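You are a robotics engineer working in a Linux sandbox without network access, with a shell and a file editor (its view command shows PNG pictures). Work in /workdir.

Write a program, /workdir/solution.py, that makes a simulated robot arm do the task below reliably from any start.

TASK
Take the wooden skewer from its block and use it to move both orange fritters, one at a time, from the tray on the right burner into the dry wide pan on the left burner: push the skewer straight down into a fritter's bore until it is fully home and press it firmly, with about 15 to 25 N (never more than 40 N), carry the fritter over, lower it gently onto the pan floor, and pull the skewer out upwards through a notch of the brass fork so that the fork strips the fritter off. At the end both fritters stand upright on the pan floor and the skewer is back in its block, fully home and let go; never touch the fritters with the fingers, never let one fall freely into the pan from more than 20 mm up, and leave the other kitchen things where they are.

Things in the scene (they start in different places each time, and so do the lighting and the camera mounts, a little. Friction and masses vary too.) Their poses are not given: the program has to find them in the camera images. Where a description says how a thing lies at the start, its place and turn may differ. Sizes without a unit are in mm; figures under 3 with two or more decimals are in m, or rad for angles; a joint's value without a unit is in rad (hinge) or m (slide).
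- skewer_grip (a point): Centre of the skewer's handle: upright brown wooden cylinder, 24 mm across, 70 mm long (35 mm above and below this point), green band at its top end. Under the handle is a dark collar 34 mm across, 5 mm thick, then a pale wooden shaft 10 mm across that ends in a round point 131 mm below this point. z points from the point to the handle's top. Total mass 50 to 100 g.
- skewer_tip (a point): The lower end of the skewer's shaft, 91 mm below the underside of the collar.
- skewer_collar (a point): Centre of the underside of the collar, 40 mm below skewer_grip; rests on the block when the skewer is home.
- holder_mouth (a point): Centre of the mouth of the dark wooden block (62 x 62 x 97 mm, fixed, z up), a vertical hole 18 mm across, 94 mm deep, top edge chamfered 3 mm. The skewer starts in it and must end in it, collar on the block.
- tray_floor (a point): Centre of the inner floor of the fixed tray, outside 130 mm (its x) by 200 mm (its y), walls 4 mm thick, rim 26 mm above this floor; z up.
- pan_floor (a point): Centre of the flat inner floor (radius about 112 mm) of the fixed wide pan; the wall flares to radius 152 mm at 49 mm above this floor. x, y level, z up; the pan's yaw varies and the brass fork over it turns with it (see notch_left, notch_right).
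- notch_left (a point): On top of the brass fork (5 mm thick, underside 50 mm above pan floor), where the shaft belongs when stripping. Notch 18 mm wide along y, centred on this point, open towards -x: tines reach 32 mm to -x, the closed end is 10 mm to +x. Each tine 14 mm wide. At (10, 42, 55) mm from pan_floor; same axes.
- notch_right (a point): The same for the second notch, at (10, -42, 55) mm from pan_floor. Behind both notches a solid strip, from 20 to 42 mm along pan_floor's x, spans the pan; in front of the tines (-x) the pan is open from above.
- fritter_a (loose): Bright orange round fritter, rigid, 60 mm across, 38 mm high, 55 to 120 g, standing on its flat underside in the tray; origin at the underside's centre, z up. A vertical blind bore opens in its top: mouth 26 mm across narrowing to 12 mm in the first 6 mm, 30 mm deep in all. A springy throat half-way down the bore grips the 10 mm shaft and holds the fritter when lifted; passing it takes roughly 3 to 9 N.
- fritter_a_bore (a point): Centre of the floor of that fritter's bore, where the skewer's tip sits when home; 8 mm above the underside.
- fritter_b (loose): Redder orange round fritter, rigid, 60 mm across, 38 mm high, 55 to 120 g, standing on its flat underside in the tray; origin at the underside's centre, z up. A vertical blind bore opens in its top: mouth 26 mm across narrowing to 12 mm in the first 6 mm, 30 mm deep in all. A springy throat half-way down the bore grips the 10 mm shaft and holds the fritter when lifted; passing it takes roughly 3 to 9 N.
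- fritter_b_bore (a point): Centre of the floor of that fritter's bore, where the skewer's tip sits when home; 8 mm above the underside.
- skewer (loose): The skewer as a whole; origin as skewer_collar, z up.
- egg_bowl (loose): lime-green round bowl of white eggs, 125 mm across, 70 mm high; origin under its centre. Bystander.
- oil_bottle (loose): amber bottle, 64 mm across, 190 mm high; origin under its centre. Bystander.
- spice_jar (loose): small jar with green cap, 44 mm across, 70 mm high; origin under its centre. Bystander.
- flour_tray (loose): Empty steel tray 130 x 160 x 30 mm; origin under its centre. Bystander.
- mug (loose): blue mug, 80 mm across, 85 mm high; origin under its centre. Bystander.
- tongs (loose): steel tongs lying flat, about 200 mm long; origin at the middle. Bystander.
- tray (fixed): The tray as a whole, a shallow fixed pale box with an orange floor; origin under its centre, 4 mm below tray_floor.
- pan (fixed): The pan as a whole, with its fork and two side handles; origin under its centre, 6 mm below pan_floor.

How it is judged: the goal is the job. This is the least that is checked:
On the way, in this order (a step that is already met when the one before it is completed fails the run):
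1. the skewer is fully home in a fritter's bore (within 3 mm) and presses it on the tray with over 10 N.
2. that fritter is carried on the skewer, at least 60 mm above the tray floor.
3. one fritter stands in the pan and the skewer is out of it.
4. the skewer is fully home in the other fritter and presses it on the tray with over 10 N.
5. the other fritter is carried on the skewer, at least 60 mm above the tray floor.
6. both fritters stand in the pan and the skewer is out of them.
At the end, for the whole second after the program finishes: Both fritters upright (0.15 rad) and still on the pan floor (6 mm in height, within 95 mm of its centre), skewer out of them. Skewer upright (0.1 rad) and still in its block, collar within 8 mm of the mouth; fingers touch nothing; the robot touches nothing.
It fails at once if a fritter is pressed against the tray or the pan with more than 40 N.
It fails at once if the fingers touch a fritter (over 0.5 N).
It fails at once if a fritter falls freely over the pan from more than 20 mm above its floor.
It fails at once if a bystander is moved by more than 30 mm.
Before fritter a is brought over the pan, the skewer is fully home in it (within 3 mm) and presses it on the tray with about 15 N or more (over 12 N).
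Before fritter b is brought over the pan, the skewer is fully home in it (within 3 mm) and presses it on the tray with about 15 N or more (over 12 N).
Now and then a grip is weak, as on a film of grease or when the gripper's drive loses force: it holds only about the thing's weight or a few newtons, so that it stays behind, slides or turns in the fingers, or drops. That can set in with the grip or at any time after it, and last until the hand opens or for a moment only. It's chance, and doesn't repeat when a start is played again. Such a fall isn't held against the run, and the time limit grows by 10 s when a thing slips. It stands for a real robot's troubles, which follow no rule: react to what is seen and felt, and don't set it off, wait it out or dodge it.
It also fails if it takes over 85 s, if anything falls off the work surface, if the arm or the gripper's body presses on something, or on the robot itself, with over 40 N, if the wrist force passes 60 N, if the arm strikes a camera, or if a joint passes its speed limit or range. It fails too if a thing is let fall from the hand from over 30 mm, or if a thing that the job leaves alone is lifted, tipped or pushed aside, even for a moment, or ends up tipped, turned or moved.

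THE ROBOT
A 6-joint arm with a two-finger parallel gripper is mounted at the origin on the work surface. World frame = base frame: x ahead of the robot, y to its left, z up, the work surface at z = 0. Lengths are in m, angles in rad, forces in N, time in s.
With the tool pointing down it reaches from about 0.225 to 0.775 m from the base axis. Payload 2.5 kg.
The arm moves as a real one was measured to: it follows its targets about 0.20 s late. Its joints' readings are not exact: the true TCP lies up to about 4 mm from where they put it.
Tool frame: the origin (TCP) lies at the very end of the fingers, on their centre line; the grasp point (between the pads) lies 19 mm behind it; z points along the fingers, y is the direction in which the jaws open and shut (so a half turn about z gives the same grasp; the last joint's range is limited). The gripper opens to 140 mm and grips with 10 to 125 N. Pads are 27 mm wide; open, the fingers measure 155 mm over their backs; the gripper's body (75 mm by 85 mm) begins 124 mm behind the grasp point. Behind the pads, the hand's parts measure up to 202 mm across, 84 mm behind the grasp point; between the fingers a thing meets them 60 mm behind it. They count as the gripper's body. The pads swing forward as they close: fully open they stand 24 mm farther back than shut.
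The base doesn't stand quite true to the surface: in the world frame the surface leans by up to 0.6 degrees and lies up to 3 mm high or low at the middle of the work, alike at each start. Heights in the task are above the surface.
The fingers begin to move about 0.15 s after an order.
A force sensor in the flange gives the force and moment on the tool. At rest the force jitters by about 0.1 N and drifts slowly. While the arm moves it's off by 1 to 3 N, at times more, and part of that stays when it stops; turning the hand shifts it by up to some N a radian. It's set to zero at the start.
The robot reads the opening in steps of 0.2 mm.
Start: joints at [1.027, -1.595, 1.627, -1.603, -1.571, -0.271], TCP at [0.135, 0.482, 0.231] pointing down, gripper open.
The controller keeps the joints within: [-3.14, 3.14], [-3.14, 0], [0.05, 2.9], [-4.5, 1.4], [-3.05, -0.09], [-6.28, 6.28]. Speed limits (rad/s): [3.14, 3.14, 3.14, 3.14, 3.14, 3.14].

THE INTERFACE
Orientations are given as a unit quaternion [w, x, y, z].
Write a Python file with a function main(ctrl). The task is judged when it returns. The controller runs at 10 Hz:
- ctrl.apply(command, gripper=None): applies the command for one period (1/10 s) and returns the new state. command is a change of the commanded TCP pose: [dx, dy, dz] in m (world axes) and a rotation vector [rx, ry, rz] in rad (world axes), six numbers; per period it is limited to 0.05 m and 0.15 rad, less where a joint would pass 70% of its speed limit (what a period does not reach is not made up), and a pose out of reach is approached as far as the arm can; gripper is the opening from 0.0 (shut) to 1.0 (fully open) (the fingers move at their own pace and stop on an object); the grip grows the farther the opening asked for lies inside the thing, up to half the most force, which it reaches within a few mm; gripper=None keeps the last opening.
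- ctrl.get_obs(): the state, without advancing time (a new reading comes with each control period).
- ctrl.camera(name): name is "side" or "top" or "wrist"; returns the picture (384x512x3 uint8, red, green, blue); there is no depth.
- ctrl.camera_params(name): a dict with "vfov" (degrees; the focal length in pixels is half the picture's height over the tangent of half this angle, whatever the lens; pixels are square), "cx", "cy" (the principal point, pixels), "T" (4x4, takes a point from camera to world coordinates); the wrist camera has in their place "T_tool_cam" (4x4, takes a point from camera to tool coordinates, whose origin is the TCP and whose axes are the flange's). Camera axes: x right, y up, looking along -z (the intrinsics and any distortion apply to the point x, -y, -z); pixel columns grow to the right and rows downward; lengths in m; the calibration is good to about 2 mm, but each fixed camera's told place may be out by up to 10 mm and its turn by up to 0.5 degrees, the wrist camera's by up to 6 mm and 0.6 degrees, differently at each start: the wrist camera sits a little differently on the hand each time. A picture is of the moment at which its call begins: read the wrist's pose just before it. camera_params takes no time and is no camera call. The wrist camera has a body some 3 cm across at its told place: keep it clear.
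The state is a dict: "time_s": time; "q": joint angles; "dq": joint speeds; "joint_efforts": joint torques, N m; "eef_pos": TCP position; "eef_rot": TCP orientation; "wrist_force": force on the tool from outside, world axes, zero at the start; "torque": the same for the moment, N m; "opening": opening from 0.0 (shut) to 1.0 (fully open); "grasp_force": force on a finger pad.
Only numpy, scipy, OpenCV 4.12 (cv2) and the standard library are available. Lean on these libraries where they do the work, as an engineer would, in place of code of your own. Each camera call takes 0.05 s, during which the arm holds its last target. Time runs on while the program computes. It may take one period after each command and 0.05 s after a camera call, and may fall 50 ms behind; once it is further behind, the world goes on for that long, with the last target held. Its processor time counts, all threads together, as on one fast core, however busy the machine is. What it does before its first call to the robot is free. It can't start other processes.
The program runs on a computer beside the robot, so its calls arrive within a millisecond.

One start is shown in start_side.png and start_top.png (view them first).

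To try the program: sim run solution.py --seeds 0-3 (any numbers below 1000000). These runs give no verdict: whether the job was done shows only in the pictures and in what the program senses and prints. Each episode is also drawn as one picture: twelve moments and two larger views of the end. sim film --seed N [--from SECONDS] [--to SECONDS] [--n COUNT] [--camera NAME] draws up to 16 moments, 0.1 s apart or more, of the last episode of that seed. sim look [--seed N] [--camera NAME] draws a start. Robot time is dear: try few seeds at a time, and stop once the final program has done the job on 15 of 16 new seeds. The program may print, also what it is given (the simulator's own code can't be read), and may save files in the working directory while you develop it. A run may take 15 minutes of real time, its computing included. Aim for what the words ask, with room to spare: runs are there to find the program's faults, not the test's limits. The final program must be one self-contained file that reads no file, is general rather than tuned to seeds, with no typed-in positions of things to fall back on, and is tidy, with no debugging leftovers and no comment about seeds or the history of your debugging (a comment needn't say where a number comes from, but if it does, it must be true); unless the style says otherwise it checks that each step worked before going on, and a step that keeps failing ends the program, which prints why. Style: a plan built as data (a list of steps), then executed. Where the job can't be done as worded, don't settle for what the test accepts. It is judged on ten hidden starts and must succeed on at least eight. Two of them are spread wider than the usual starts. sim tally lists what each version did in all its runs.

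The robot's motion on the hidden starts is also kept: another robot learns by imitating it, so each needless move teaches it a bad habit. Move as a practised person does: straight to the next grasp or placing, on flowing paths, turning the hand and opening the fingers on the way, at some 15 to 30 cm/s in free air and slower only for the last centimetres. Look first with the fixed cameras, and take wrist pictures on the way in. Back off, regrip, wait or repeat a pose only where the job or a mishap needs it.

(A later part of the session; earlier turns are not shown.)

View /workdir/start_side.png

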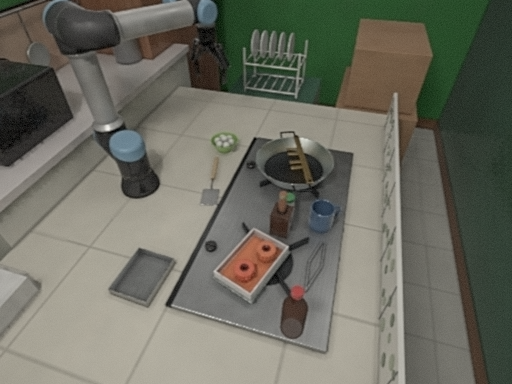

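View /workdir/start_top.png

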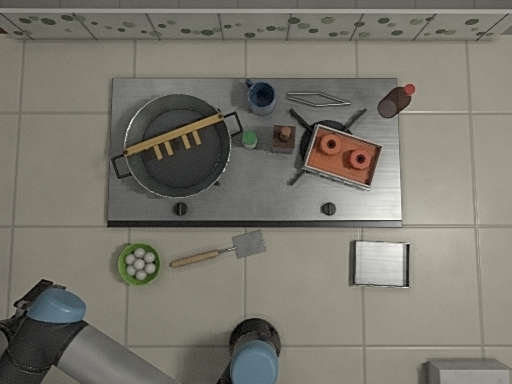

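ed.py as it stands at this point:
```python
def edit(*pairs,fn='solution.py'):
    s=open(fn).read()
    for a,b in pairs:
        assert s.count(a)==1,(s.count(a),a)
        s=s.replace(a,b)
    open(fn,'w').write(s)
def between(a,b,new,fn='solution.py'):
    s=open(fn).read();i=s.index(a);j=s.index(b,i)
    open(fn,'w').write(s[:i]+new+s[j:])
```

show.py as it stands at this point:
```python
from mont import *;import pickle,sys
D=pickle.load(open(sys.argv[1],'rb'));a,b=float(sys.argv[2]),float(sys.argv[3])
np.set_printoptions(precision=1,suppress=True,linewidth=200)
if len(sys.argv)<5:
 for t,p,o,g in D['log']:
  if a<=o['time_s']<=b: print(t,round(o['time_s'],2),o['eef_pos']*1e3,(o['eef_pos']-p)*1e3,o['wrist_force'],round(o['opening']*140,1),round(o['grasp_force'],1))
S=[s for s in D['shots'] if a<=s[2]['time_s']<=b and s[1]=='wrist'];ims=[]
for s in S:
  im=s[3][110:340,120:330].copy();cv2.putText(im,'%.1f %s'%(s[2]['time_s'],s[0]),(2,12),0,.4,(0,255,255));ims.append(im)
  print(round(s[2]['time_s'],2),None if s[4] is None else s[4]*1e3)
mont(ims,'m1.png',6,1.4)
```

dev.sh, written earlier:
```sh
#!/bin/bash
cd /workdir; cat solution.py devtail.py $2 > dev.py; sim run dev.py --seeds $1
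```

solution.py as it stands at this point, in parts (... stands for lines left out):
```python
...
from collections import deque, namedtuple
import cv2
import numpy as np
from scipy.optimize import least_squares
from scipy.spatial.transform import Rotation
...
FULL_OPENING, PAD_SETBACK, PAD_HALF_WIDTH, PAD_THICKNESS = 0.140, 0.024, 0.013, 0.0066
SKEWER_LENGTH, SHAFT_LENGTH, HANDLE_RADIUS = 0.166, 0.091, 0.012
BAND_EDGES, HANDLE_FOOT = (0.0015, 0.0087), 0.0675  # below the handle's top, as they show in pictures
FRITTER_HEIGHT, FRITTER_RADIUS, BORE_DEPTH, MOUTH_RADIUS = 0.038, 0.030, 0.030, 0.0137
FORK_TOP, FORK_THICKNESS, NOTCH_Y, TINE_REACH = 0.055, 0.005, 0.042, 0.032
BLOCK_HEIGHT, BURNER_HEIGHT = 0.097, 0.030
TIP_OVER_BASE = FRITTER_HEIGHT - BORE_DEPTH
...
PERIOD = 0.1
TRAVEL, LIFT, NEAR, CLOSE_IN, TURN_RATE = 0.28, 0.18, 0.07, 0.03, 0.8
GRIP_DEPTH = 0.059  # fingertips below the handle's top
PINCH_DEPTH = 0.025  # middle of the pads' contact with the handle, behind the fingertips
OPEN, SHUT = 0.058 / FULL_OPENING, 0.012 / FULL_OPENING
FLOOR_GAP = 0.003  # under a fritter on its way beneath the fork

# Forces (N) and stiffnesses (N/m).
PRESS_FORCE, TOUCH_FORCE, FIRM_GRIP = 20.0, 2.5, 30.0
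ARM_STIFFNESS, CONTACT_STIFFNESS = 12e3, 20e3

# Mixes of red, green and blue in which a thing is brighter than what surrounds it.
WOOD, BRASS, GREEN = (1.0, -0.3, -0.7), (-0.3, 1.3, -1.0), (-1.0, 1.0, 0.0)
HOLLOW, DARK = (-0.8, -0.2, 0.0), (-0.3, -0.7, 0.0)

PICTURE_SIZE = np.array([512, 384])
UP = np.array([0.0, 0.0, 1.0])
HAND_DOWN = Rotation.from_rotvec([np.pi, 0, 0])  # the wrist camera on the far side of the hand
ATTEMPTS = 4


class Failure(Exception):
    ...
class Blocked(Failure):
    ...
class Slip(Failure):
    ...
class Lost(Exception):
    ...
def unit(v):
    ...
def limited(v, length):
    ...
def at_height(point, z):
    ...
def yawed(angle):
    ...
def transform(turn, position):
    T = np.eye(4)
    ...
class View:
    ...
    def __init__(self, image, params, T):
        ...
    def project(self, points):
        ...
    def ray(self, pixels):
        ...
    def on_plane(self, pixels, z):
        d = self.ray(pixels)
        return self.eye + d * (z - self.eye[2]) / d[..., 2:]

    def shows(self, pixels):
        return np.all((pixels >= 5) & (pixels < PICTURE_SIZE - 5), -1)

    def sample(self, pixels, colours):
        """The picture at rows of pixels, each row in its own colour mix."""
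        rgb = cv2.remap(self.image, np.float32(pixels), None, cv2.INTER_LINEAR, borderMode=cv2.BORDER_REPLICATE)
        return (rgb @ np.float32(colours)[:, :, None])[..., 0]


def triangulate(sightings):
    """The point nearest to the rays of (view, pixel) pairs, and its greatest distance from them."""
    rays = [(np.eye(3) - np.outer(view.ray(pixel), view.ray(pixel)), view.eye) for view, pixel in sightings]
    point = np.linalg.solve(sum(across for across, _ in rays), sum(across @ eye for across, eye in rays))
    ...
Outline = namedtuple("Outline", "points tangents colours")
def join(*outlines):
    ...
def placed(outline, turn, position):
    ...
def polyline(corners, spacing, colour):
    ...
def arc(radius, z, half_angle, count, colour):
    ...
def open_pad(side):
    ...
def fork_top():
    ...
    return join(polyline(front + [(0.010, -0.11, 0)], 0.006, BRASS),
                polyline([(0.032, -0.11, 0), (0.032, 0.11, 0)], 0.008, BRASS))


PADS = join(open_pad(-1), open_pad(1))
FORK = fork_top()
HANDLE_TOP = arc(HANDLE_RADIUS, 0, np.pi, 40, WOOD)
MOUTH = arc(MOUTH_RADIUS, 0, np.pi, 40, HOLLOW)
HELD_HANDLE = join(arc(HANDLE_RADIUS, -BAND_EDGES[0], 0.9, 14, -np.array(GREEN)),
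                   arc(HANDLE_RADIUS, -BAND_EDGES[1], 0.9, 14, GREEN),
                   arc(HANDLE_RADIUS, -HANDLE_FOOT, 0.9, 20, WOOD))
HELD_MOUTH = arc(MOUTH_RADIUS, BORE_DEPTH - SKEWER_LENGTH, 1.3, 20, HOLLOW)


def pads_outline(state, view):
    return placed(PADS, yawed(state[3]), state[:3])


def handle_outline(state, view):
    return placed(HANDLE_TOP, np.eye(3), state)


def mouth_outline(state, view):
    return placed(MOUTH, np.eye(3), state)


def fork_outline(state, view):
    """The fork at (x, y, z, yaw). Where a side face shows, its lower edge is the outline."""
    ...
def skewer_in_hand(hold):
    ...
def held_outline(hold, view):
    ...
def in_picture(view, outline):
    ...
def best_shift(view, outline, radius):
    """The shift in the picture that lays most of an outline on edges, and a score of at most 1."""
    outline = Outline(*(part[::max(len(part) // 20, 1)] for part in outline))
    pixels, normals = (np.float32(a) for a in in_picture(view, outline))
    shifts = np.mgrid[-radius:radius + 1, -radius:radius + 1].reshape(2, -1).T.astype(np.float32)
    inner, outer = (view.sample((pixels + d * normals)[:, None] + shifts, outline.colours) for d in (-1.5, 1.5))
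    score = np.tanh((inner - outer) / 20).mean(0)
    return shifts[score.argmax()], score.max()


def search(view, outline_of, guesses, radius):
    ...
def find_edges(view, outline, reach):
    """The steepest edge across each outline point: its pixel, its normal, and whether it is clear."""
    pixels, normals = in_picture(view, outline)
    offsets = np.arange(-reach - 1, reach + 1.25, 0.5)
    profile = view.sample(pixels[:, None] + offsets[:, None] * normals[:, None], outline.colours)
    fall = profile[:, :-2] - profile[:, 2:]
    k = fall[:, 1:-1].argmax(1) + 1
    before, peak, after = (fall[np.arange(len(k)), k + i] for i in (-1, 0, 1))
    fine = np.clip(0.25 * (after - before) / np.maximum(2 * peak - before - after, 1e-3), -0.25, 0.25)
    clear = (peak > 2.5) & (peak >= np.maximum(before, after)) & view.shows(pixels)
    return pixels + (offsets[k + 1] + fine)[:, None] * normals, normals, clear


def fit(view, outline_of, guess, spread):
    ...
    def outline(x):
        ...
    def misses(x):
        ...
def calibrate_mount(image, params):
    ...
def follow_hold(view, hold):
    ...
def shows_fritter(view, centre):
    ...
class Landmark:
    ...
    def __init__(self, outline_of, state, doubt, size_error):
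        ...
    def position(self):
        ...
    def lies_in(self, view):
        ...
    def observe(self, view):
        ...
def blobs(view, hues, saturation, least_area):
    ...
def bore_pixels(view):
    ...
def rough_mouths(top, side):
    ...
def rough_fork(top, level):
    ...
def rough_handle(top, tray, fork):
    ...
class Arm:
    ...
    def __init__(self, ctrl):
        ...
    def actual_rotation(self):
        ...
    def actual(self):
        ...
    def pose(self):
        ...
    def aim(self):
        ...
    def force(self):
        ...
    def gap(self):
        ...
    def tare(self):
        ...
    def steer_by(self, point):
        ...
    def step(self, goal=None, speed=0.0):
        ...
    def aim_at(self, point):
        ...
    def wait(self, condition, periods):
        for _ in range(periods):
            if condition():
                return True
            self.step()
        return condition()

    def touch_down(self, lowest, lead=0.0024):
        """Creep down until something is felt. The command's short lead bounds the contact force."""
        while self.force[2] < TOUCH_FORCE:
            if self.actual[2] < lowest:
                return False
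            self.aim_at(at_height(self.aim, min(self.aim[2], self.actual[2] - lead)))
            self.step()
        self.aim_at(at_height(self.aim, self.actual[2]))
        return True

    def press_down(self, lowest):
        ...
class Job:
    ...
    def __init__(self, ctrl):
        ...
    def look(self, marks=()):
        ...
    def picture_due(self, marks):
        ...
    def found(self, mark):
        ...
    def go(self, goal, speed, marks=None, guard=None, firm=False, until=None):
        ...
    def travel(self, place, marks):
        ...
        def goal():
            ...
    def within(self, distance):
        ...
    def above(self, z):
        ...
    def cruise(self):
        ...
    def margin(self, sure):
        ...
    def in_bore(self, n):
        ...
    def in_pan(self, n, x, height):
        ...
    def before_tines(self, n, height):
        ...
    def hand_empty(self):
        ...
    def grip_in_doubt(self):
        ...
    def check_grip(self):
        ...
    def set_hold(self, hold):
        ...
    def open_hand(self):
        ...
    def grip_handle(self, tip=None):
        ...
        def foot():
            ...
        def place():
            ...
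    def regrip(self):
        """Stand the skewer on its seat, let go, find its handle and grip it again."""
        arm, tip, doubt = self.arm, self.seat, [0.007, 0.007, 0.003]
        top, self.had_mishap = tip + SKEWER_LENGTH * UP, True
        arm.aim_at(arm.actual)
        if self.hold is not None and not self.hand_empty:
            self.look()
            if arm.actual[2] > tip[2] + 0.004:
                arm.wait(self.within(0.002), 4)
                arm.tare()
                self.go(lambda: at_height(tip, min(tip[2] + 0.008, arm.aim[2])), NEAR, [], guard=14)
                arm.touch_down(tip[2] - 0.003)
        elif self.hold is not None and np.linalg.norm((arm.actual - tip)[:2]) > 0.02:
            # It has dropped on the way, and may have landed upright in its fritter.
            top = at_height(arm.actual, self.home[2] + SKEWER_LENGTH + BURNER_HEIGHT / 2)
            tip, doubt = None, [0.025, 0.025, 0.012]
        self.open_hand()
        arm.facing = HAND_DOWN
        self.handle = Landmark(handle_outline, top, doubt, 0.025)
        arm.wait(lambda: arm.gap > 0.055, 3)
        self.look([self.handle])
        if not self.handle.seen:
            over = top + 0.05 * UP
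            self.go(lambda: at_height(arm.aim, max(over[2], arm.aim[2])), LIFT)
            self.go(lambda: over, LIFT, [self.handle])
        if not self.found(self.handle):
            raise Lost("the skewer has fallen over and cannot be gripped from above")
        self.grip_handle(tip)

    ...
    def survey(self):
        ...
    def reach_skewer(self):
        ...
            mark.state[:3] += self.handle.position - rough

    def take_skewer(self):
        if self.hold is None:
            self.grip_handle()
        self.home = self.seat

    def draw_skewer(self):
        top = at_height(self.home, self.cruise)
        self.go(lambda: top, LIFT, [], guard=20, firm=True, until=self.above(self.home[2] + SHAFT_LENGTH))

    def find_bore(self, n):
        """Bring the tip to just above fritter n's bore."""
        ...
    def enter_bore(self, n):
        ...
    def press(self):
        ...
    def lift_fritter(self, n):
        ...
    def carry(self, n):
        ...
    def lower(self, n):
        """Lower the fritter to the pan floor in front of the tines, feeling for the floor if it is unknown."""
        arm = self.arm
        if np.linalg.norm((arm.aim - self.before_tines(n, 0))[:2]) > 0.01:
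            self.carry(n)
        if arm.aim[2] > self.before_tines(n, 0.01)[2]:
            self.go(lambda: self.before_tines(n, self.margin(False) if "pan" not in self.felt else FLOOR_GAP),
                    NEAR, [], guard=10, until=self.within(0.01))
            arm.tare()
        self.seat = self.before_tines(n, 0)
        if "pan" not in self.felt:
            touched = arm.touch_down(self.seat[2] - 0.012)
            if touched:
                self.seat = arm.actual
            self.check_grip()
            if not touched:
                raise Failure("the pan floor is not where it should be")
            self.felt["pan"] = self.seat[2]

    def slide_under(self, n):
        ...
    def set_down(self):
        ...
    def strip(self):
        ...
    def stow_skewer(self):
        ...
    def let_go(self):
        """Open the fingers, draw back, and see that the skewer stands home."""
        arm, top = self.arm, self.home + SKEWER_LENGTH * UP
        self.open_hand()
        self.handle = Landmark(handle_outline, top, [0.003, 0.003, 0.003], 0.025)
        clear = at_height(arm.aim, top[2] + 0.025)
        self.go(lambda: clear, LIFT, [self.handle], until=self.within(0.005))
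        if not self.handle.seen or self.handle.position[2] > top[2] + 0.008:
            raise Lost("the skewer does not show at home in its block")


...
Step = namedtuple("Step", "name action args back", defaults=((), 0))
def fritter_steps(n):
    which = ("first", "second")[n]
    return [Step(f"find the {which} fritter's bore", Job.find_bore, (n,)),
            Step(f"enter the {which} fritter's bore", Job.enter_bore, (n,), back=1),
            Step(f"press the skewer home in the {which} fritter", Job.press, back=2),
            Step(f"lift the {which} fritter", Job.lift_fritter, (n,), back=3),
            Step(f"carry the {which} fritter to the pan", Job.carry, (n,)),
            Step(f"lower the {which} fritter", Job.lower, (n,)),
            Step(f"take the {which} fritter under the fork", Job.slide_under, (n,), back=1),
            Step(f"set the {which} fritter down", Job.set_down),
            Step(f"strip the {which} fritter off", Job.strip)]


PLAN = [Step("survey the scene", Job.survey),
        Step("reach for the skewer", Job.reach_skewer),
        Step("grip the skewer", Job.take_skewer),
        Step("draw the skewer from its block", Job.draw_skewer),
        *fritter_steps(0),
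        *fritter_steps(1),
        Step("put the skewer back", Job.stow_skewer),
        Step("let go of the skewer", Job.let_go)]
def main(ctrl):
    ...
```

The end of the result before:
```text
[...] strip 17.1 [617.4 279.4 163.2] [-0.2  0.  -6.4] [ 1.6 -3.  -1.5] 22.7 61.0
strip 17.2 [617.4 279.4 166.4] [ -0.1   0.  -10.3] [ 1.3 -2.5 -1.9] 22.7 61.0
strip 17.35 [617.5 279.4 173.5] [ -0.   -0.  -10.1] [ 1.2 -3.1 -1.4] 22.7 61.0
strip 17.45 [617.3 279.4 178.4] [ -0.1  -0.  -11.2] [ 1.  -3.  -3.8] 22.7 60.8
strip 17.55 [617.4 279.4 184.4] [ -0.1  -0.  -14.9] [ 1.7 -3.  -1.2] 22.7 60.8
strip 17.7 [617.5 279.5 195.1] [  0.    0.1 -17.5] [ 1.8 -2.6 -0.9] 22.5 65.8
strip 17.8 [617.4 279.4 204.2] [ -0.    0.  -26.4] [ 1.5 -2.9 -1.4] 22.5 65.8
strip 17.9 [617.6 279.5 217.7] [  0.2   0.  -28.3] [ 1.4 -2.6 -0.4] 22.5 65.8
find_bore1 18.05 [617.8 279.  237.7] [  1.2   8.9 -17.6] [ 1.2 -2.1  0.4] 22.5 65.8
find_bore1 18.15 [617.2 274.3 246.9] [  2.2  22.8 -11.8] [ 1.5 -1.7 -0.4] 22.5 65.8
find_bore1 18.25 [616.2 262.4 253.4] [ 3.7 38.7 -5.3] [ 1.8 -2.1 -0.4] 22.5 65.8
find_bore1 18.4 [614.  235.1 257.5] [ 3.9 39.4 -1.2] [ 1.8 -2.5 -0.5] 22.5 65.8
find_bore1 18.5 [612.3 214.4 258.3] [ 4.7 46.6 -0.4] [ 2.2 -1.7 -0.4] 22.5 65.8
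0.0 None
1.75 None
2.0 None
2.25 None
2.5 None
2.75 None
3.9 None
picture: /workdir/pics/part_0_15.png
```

```bash
cd /workdir; python3 - <<'E'
from ed import *
edit(('lead=0.0024','lead=0.0018'),
('''        self.aim_at(at_height(self.aim, self.actual[2]))
        return True''','''        self.aim_at(at_height(self.aim, self.actual[2] + 0.0003))
        self.step()
        return True'''),
('''            self.go(lambda: self.before_tines(n, self.margin(False) if "pan" not in self.felt else FLOOR_GAP),
                    NEAR, [], guard=10, until=self.within(0.01))
''','''            height = FLOOR_GAP if "pan" in self.felt else 0.006 if self.had_mishap else 0.0
            self.go(lambda: self.before_tines(n, height), NEAR, [], guard=10, until=self.within(0.01))
'''))
E
cat > injA.py <<'E'
todo=[('draw_skewer',0),('enter_bore0',8),('lift_fritter0',0),('strip',0),('slide_under1',5),('lift_fritter1',1)]
act=[False];cnt={}
def INJECT(s,g):
    if g>.2: act[0]=False
    cnt[s.tag]=cnt.get(s.tag,0)+1
    for t in list(todo):
        if t[0]==s.tag and cnt[s.tag]>t[1] and g<.2: todo.remove(t);act[0]=True;builtins.print('inject',t,round(s.o['time_s'],1))
    return 24.4/140 if act[0] else g
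E
./dev.sh 17 injA.py
```

```text
seed 17: ran (14.95 s)
  peaks (forces smoothed over 0.04 s; joint_speed as a share of its limit): {'wrist_N': 18.77, 'joint_speed': 0.24}
  printed:
    inject ('draw_skewer', 0) 3.8
    4.0 Trying again to draw the skewer from its block: the grip has given way.
    inject ('enter_bore0', 8) 8.7
    12.1 Trying again to press the skewer home in the first fritter: the grip has given way.
    13.6 Stopped: could not press the skewer home in the first fritter: the skewer has fallen over and cannot be gripped from above.
    survey@0.0(0) reach_skewer@2.1(3) take_skewer@3.8(4) hold[ -1.2  -0.6 -58.7  -1.    1.9] draw_skewer@4.0(7) draw_skewer@5.9(11) find_bore0@7.8(2) enter_bore0@9.2(1) press@12.1(18) dz-3.4 F19.3
    weak [(4.0, 0.1), (8.8, 0.0), (8.9, 0.0), (9.1, 0.0), (9.2, 0.0), (9.2, 0.0), (9.3, 0.0), (9.4, 0.0), (9.6, 0.0), (9.7, 0.0), (9.8, 0.0), (9.8, 0.0)] 34
    d/r_20852106.pkl
seed 17 drawn, picture: /workdir/pics/film_19_17.png
1 run
```

```bash
cd /workdir; python3 show.py d/r_20852106.pkl 8.5 14 | cut -c1-110
```

View /workdir/m1.png

```text
enter_bore0 8.55 [ 552.4 -199.2  196. ] [0.  0.  4.9] [ 3.1 -1.4 -0. ] 22.5 60.8
enter_bore0 8.65 [ 552.4 -199.1  193.4] [-0.   0.   5.3] [ 2.8 -1.2  0. ] 22.5 60.8
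enter_bore0 8.75 [ 552.4 -199.1  190.6] [0.  0.  5.5] [ 2.7 -1.1 -0.4] 22.5 60.8
enter_bore0 8.85 [ 552.4 -199.2  187.6] [-0.   0.   5.5] [ 3.1 -1.2  0.3] 24.3 0.0
enter_bore0 8.95 [ 552.5 -199.2  184.7] [ 0.  -0.   5.6] [ 2.5 -1.3  0.4] 24.5 0.0
enter_bore0 9.05 [ 552.4 -199.2  181.8] [ 0.  -0.   4.9] [ 3.5 -1.7  0.2] 24.5 0.0
enter_bore0 9.15 [ 552.4 -199.2  179.1] [-0.  -0.   3.6] [ 2.9 -1.5  0.5] 24.5 0.0
press 9.25 [ 552.4 -199.1  177.2] [-0.   0.   0.7] [ 3.  -1.   0.3] 24.5 0.0
press 9.35 [ 552.4 -199.2  176.5] [-0.  -0.   1.9] [ 3.  -1.5  0.3] 24.5 0.0
press 9.45 [ 552.5 -199.2  175.7] [ 0.  -0.   1.8] [ 2.7 -1.2  0.2] 24.5 0.0
press 9.55 [ 552.4 -199.2  174.7] [ 0.  -0.   1.6] [ 2.8 -1.3  0.3] 24.5 0.0
press 9.65 [ 552.5 -199.1  173.8] [0.  0.  1.7] [ 2.8 -1.6  0.1] 24.5 0.0
press 9.75 [ 552.4 -199.1  172.9] [0.  0.  1.7] [ 3.  -1.3 -0.1] 24.5 0.0
press 9.85 [ 552.4 -199.1  172. ] [0.  0.  1.8] [ 3.  -1.3  0.3] 24.5 0.0
press 9.95 [ 552.4 -199.2  171. ] [-0.  -0.   1.7] [ 2.6 -1.6  0.5] 24.5 0.0
press 10.05 [ 552.4 -199.2  170.1] [ 0.  -0.   1.7] [ 3.  -1.3  0.7] 24.5 0.0
press 10.15 [ 552.4 -199.2  169.2] [-0.  -0.   1.7] [ 2.8 -1.1  0.5] 24.5 0.0
press 10.25 [ 552.4 -199.2  168.3] [-0.   0.   1.7] [ 3.1 -1.3  0.3] 24.5 0.0
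press 10.35 [ 552.4 -199.2  167.4] [ 0.  -0.   1.7] [ 2.5 -1.3  0.7] 24.5 0.0
press 10.45 [ 552.4 -199.2  166.4] [-0.  -0.   1.7] [ 3.1 -1.4  0.1] 24.5 0.0
press 10.55 [ 552.4 -199.1  165.6] [-0.   0.   1.7] [ 3.2 -1.8  0.5] 24.5 0.0
press 10.65 [ 552.4 -199.2  164.6] [0.  0.  1.7] [ 2.9 -1.6  0.3] 24.5 0.0
press 10.75 [ 552.5 -199.1  163.7] [0.  0.  1.7] [ 2.9 -1.4  0.4] 24.5 0.0
press 10.85 [ 552.5 -199.2  163. ] [ 0.1 -0.1  1.9] [ 2.6 -1.4  2.5] 24.5 1.1
press 10.95 [ 552.5 -199.2  162.1] [ 0.1 -0.   1.6] [ 2.6 -1.3  2.3] 24.5 1.0
press 11.05 [ 552.5 -199.2  161.3] [ 0.1 -0.   1.7] [ 2.8 -1.3  2.1] 24.5 0.9
press 11.15 [ 552.5 -199.2  160.5] [ 0.1 -0.   1.8] [ 3.  -1.2  2.2] 24.5 0.9
press 11.25 [ 552.5 -199.2  159.7] [ 0.1 -0.1  1.7] [ 2.8 -1.4  2.4] 24.5 1.0
press 11.35 [ 552.5 -199.2  158.8] [ 0.1 -0.   1.7] [ 2.8 -1.6  2.2] 24.5 1.0
press 11.45 [ 552.5 -199.2  158. ] [ 0.1 -0.   1.7] [ 3.  -1.8  2.1] 24.5 1.0
press 11.55 [ 552.5 -199.2  157.3] [ 0.1 -0.1  1.8] [ 2.7 -1.5  5.1] 24.5 2.4
press 11.65 [ 552.8 -199.4  156.9] [ 0.4 -0.2  2. ] [ 2.4 -1.2 10.8] 24.5 5.2
press 11.75 [ 553.  -199.4  156.7] [ 0.6 -0.3  1.9] [ 2.  -0.4 15.2] 24.5 7.7
press 11.85 [ 553.2 -199.5  156.6] [ 0.7 -0.3  1.8] [ 2.  -0.4 17.3] 24.5 9.0
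press 11.95 [ 553.2 -199.5  156.5] [ 0.7 -0.3  1.8] [ 1.9 -0.  18.3] 24.5 9.5
press 12.05 [ 553.2 -199.5  156.5] [ 0.8 -0.3  1.8] [ 2.2 -0.2 18.8] 24.5 9.8
press+ 12.2 [ 553.3 -199.5  156.5] [-0.3  0.2  0. ] [ 2.  -0.1 17.3] 24.5 9.2
press+ 12.3 [ 553.4 -199.6  156.6] [-0.2  0.1  0.1] [ 3.  -1.7  1. ] 34.4 0.1
press+ 12.4 [ 553.4 -199.6  156.2] [-0.2  0.1 -0.3] [ 3.  -1.7  0.3] 57.1 0.0
press+ 12.55 [ 553.4 -199.6  156.7] [-0.1  0.1 -5.8] [ 2.6 -1.2 -0.3] 57.9 0.0
press+ 12.65 [ 553.5 -199.6  159.7] [ -0.1   0.1 -14.8] [ 2.7 -1.8 -0.4] 57.9 0.0
press+ 12.75 [ 553.5 -199.7  167.4] [ -0.1   0.  -25.1] [ 3.5 -1.2 -0.5] 57.9 0.0
press+ 12.85 [ 553.7 -199.8  180.2] [  0.1  -0.1 -30.3] [ 3.8 -1.1 -0.2] 57.9 0.0
press+ 12.95 [ 553.9 -199.9  196.2] [  0.3  -0.2 -32.3] [ 2.8 -0.8 -0.2] 57.9 0.0
press+ 13.05 [ 554.  -200.   213.5] [  0.4  -0.3 -33. ] [ 3.3 -1.1  0.2] 57.9 0.0
press+ 13.15 [ 554.  -200.   231.1] [  0.4  -0.3 -31.1] [ 3.1 -1.6  0.5] 57.9 0.0
press+ 13.25 [ 554.  -200.   247.7] [  1.   -0.3 -24.2] [ 2.9 -1.8  0.8] 57.9 0.0
press+ 13.4 [ 553.5 -200.   265. ] [  1.1  -0.2 -10.5] [ 2.8 -1.7  0.5] 57.9 0.0
press+ 13.5 [ 553.  -199.9  270.9] [ 1.1 -0.1 -4.7] [ 3.2 -1.1  0.8] 57.9 0.0
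press+ 13.6 [ 552.5 -199.8  273.7] [ 0.6  0.  -1.8] [ 3.  -1.5 -0. ] 57.9 0.0
12.05 [ -0.2  -0.3 -58.4  -2.1   7.3]
12.4 None
13.25 None
13.6 None
```

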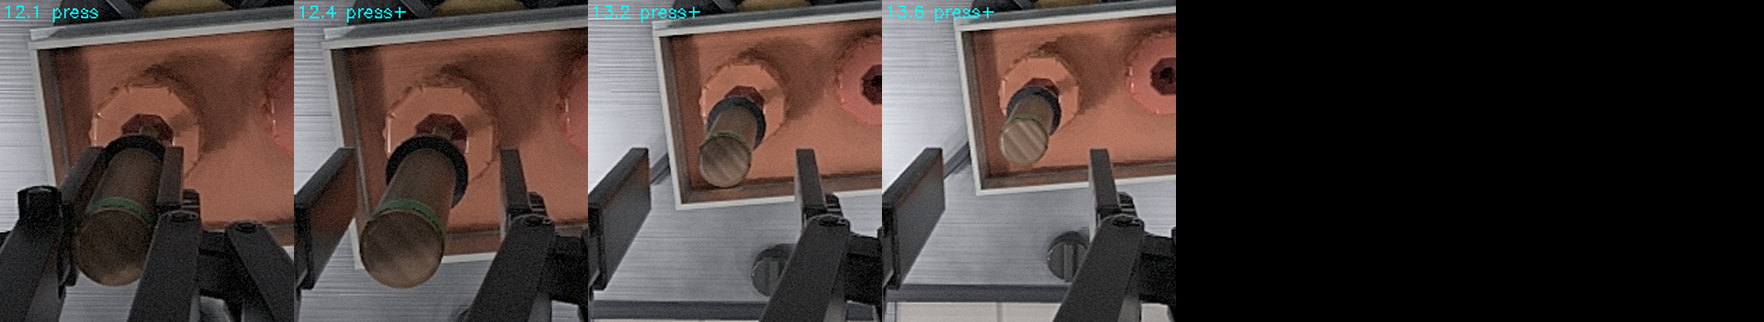

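```bash
cd /workdir; python3 - <<'E'
from ed import *
edit(('''    def sample(self, pixels, colours):
        """The picture at rows of pixels, each row in its own colour mix."""
        rgb = cv2.remap(self.image, np.float32(pixels), None, cv2.INTER_LINEAR, borderMode=cv2.BORDER_REPLICATE)
        return (rgb @ np.float32(colours)[:, :, None])[..., 0]
''','''    def contrast(self, inner, outer, colours):
        """How much brighter rows of inner pixels are than outer ones, each row in its own colour mix."""
        inner, outer = (cv2.remap(self.image, np.float32(pixels), None, cv2.INTER_LINEAR,
                                  borderMode=cv2.BORDER_REPLICATE) for pixels in (inner, outer))
        step, unsigned = inner - outer, ~colours.any(1)
        contrast = (step @ np.float32(colours)[:, :, None])[..., 0]
        contrast[unsigned] = 0.5 * np.linalg.norm(step[unsigned], axis=-1)
        return contrast
'''),
('''HOLLOW, DARK = (-0.8, -0.2, 0.0), (-0.3, -0.7, 0.0)
''','''HOLLOW, DARK = (-0.8, -0.2, 0.0), (-0.3, -0.7, 0.0)
ANY_COLOUR = (0.0, 0.0, 0.0)  # stands for a change of colour of any kind
'''),
('''    inner, outer = (view.sample((pixels + d * normals)[:, None] + shifts, outline.colours) for d in (-1.5, 1.5))
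    score = np.tanh((inner - outer) / 20).mean(0)
''','''    inner, outer = ((pixels + d * normals)[:, None] + shifts for d in (-1.5, 1.5))
    score = np.tanh(view.contrast(inner, outer, outline.colours) / 20).mean(0)
'''),
('''    offsets = np.arange(-reach - 1, reach + 1.25, 0.5)
    profile = view.sample(pixels[:, None] + offsets[:, None] * normals[:, None], outline.colours)
    fall = profile[:, :-2] - profile[:, 2:]
''','''    offsets = np.arange(-reach - 0.5, reach + 0.75, 0.5)
    inner, outer = (pixels[:, None] + (offsets + d)[:, None] * normals[:, None] for d in (-0.5, 0.5))
    fall = view.contrast(inner, outer, outline.colours)
'''),
('offsets[k + 1] + fine','offsets[k] + fine'),
('''HELD_HANDLE = join(arc(HANDLE_RADIUS, -BAND_EDGES[0], 0.9, 14, -np.array(GREEN)),
                   arc(HANDLE_RADIUS, -BAND_EDGES[1], 0.9, 14, GREEN),
                   arc(HANDLE_RADIUS, -HANDLE_FOOT, 0.9, 20, WOOD))
''','''BAND = join(arc(HANDLE_RADIUS, -BAND_EDGES[0], 0.9, 14, -np.array(GREEN)),
            arc(HANDLE_RADIUS, -BAND_EDGES[1], 0.9, 14, GREEN))
BANDED_TOP = join(BAND, placed(arc(HANDLE_RADIUS, 0, 1.7, 28, ANY_COLOUR), yawed(np.pi), 0))
HELD_HANDLE = join(BAND, arc(HANDLE_RADIUS, -HANDLE_FOOT, 0.9, 20, WOOD))
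'''),
('''def mouth_outline(''','''def banded_outline(state, view):
    """The handle's top against any background, from close enough for its band to show."""
    sight = view.eye - state
    return placed(BANDED_TOP, yawed(np.arctan2(sight[1], sight[0])), state)


def mouth_outline('''),
('Landmark(handle_outline, top, doubt, 0.025)','Landmark(banded_outline, top, doubt, 0.025)'),
('Landmark(handle_outline, top, [0.003, 0.003, 0.003], 0.025)','Landmark(banded_outline, top, [0.003, 0.003, 0.003], 0.025)'))
E
cat > t8.py <<'E'
import pickle,glob,sys
from solution import *
np.set_printoptions(precision=1,suppress=True,linewidth=200)
for fn in sorted(glob.glob('d/r_*')):
  D=pickle.load(open(fn,'rb'))
  def V(s):
    o=s[2];return View(s[3],D['p']['wrist'],transform(Rotation.from_quat(o['eef_rot'],scalar_first=True).as_matrix(),o['eef_pos'])@D['M'])
  for tag in('let_go','press+','set_down0+','draw_skewer+'):
    S=[s for s in D['shots'] if s[0]==tag and s[4] is None]
    if not S: continue
    L=[l for l in D['log'] if l[0]==tag][0];ref=L[2]['eef_pos']+[0,0,.060+(.008 if tag=='press+' else 0)]
    out=[]
    for s in S:
      v=V(s);g,sc=search(v,banded_outline,[ref],25);st,su=fit(v,banded_outline,g,np.array([.01,.01,.02]))
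      out.append('%s %.2f'%((st-ref)*1e3,su))
    print(fn,tag,' | '.join(out))
E
python3 t8.py
```

```text
d/r_19901779.pkl set_down0+ [2.3 3.  1.7] 1.00 | [5.4 0.5 0.7] 0.77
d/r_19938633.pkl let_go [0.7 0.  3.6] 1.00 | [1.2 0.2 5.4] 0.88 | [2.3 0.7 9.8] 0.70
d/r_19938887.pkl let_go [0.8 0.4 4.8] 0.98 | [0.5 0.7 3.8] 1.00 | [0.3 0.9 3.1] 0.91
d/r_20142517.pkl let_go [1.6 0.3 4.9] 0.98 | [1.  0.4 4.3] 0.82 | [0.7 0.5 3.8] 0.79
d/r_20146424.pkl let_go [0.1 0.5 3.7] 0.98 | [0.2 0.8 3.4] 0.98 | [-0.3  1.2  1.9] 0.84
d/r_20191281.pkl let_go [0.  0.7 4. ] 0.98 | [-0.   0.5  4. ] 0.96 | [-0.5  0.4  2.2] 0.88
d/r_20210186.pkl let_go [-1.8  0.6  5.7] 0.96 | [-1.5  0.6  5.5] 0.95 | [-1.2  0.6  5.3] 0.84
d/r_20268261.pkl let_go [0.1 0.4 4. ] 1.00 | [0.3 0.7 4. ] 1.00 | [0.3 1.1 3.5] 0.98
d/r_20289769.pkl let_go [-0.3  0.8  4.5] 0.98 | [-0.4  0.5  5. ] 0.95 | [-0.9  0.1  2.9] 0.75
d/r_20708872.pkl let_go [-0.2  0.1 -0. ] 0.84 | [-0.7  0.3 -1.8] 0.80 | [0.3 0.3 0.6] 0.88 | [-0.1  0.6 -1.8] 0.80
d/r_20712529.pkl let_go [-0.8  0.7  0. ] 0.98 | [-0.4  0.6  0.7] 0.93 | [-0.3  0.6 -0. ] 0.96 | [0.2 0.5 0.9] 0.89
d/r_20714880.pkl let_go [1.2 0.5 2. ] 0.98 | [1.2 0.5 2.2] 0.96 | [0.8 0.6 1.2] 1.00 | [1.  0.5 1.9] 0.91
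d/r_20758765.pkl let_go [0.9 0.3 2.2] 0.95 | [1.  0.2 3.8] 0.80 | [0.3 0.9 2.1] 0.86 | [0.5 0.8 3.2] 0.93
d/r_20852106.pkl press+ [1.4 1.7 1.5] 0.93 | [1.6 0.7 3.7] 0.59 | [-0.6  1.  -3.2] 0.59
d/r_20852106.pkl draw_skewer+ [ 0.2  0.  -7.5] 0.82 | [ 2.7 -0.2 -1.4] 0.70
```

```bash
cd /workdir; python3 - <<'E'
from ed import *
edit(('''    """The handle's top against any background, from close enough for its band to show."""
    sight = view.eye - state
''','''    """The handle's top against any background, with its band if that is near enough to show well."""
    sight = view.eye - state
    if np.linalg.norm(sight) > 0.235:
        return placed(PLAIN_TOP, np.eye(3), state)
'''),('MOUTH = arc(MOUTH_RADIUS, 0','PLAIN_TOP = arc(HANDLE_RADIUS, 0, np.pi, 40, ANY_COLOUR)\nMOUTH = arc(MOUTH_RADIUS, 0'))
E
python3 t8.py; ./dev.sh 17 injA.py
```

```text
d/r_19901779.pkl set_down0+ [2.3 3.  1.7] 1.00 | [5.4 0.5 0.7] 0.77
d/r_19938633.pkl let_go [0.7 0.  3.6] 1.00 | [1.2 0.2 5.4] 0.88 | [1.  0.9 6. ] 0.78
d/r_19938887.pkl let_go [0.8 0.4 4.8] 0.98 | [0.5 0.7 3.8] 1.00 | [ -5.    2.2 -10.2] 0.90
d/r_20142517.pkl let_go [1.6 0.3 4.9] 0.98 | [1.  0.4 4.3] 0.82 | [ 5.3 -0.8 14.9] 0.68
d/r_20146424.pkl let_go [0.1 0.5 3.7] 0.98 | [-3.9  2.1 -5.6] 0.90 | [-3.6  2.  -6.4] 0.95
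d/r_20191281.pkl let_go [0.  0.7 4. ] 0.98 | [-0.   0.5  4. ] 0.96 | [-0.9  0.2  1. ] 0.78
d/r_20210186.pkl let_go [-1.8  0.6  5.7] 0.96 | [-1.5  0.6  5.5] 0.95 | [-2.5  0.7  1.8] 0.72
d/r_20268261.pkl let_go [0.1 0.4 4. ] 1.00 | [0.3 0.7 4. ] 1.00 | [0.9 0.9 5.2] 0.93
d/r_20289769.pkl let_go [-0.3  0.8  4.5] 0.98 | [-4.8  1.2 -4.7] 0.88 | [-4.2  0.8 -5.3] 0.90
seed 17: ran (56.46 s, 0.06 s of it while the program computed)
  peaks (forces smoothed over 0.04 s; joint_speed as a share of its limit): {'wrist_N': 20.86, 'joint_speed': 0.24}
  printed:
    inject ('draw_skewer', 0) 3.8
    4.0 Trying again to draw the skewer from its block: the grip has given way.
    5.2 Trying again to draw the skewer from its block: the grip has given way.
    inject ('enter_bore0', 8) 9.8
    13.2 Trying again to press the skewer home in the first fritter: the grip has given way.
    16.1 Trying again to press the skewer home in the first fritter: the grip has given way.
    inject ('lift_fritter0', 0) 17.7
    17.9 Trying again to lift the first fritter: the grip has given way.
    inject ('strip', 0) 26.4
    26.7 Trying again to strip the first fritter off: the grip has given way.
    inject ('lift_fritter1', 1) 35.1
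    35.3 Trying again to lift the second fritter: the grip has given way.
    inject ('slide_under1', 5) 43.0
    43.3 Trying again to take the second fritter under the fork: the grip has given way.
    55.1 Done: both fritters are in the pan and the skewer is back in its block.
    survey@0.0(0) reach_skewer@2.1(3) take_skewer@3.8(4) hold[ -1.3  -0.6 -58.8  -1.    2. ] draw_skewer@4.0(7) draw_skewer@5.2(9) draw_skewer@7.0(14) find_bore0@8.9(2) enter_bore0@10.3(2) press@13.2(18) dz-2.3 F18.8 press@16.1(21) dz0.2 F19.3 press@17.7(22) dz-0.9 F19.8 lift_fritter0@17.9(22) lift_fritter0@19.6(6) carry0@22.2(2) lower0@24.3(7) dz-1.3 slide_under0@25.9(8) set_down@26.4(6) dz-0.2 strip@26.7(6) strip@28.6(14) find_bore1@31.7(3) enter_bore1@33.0(1) press@35.0(20) dz-2.1 F19.2 lift_fritter1@35.3(22) lift_fritter1@37.5(6) carry1@40.1(2) lower1@42.5(10) dz-2.7 slide_under1@43.3(10) slide_under1@47.6(2) set_down@48.3(11) dz-0.6 strip@49.4(13) stow_skewer@53.8(10) dz2.7 let_go@55.1(11)
    weak [(4.0, 0.1), (5.2, 9.9), (10.0, 0.0), (10.1, 0.0), (10.2, 0.0), (10.3, 0.0), (10.4, 0.1), (10.5, 0.1), (10.6, 0.1), (10.7, 0.2), (10.8, 0.2), (10.9, 0.2)] 76
    d/r_21040286.pkl
seed 17 drawn, picture: /workdir/pics/film_20_17.png
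1 run
Traceback (most recent call last):
  File "/workdir/t8.py", line 14, in <module>
    v=V(s);g,sc=search(v,banded_outline,[ref],25);st,su=fit(v,banded_outline,g,np.array([.01,.01,.02]))
                                                        ~~~^^^^^^^^^^^^^^^^^^^^^^^^^^^^^^^^^^^^^^^^^^^^
  File "/workdir/solution.py", line 283, in fit
    x = least_squares(lambda x: np.r_[misses(x)[clear], x], x, loss="soft_l1", f_scale=0.5,
        ~~~~~~~~~~~~~^^^^^^^^^^^^^^^^^^^^^^^^^^^^^^^^^^^^^^^^^^^^^^^^^^^^^^^^^^^^^^^^^^^^^^
  File "/workdir/solution.py", line 283, in <lambda>
    x = least_squares(lambda x: np.r_[misses(x)[clear], x], x, loss="soft_l1", f_scale=0.5,
                                      ~~~~~~^^^
  File "/workdir/solution.py", line 278, in misses
    return np.sum((view.project(outline(x).points) - pixels) * normals, 1)
                   ~~~~~~~~~~~~~~~~~~~~~~~~~~~~~~~~^~~~~~~~
ValueError: operands could not be broadcast together with shapes (56,2) (40,2)
```

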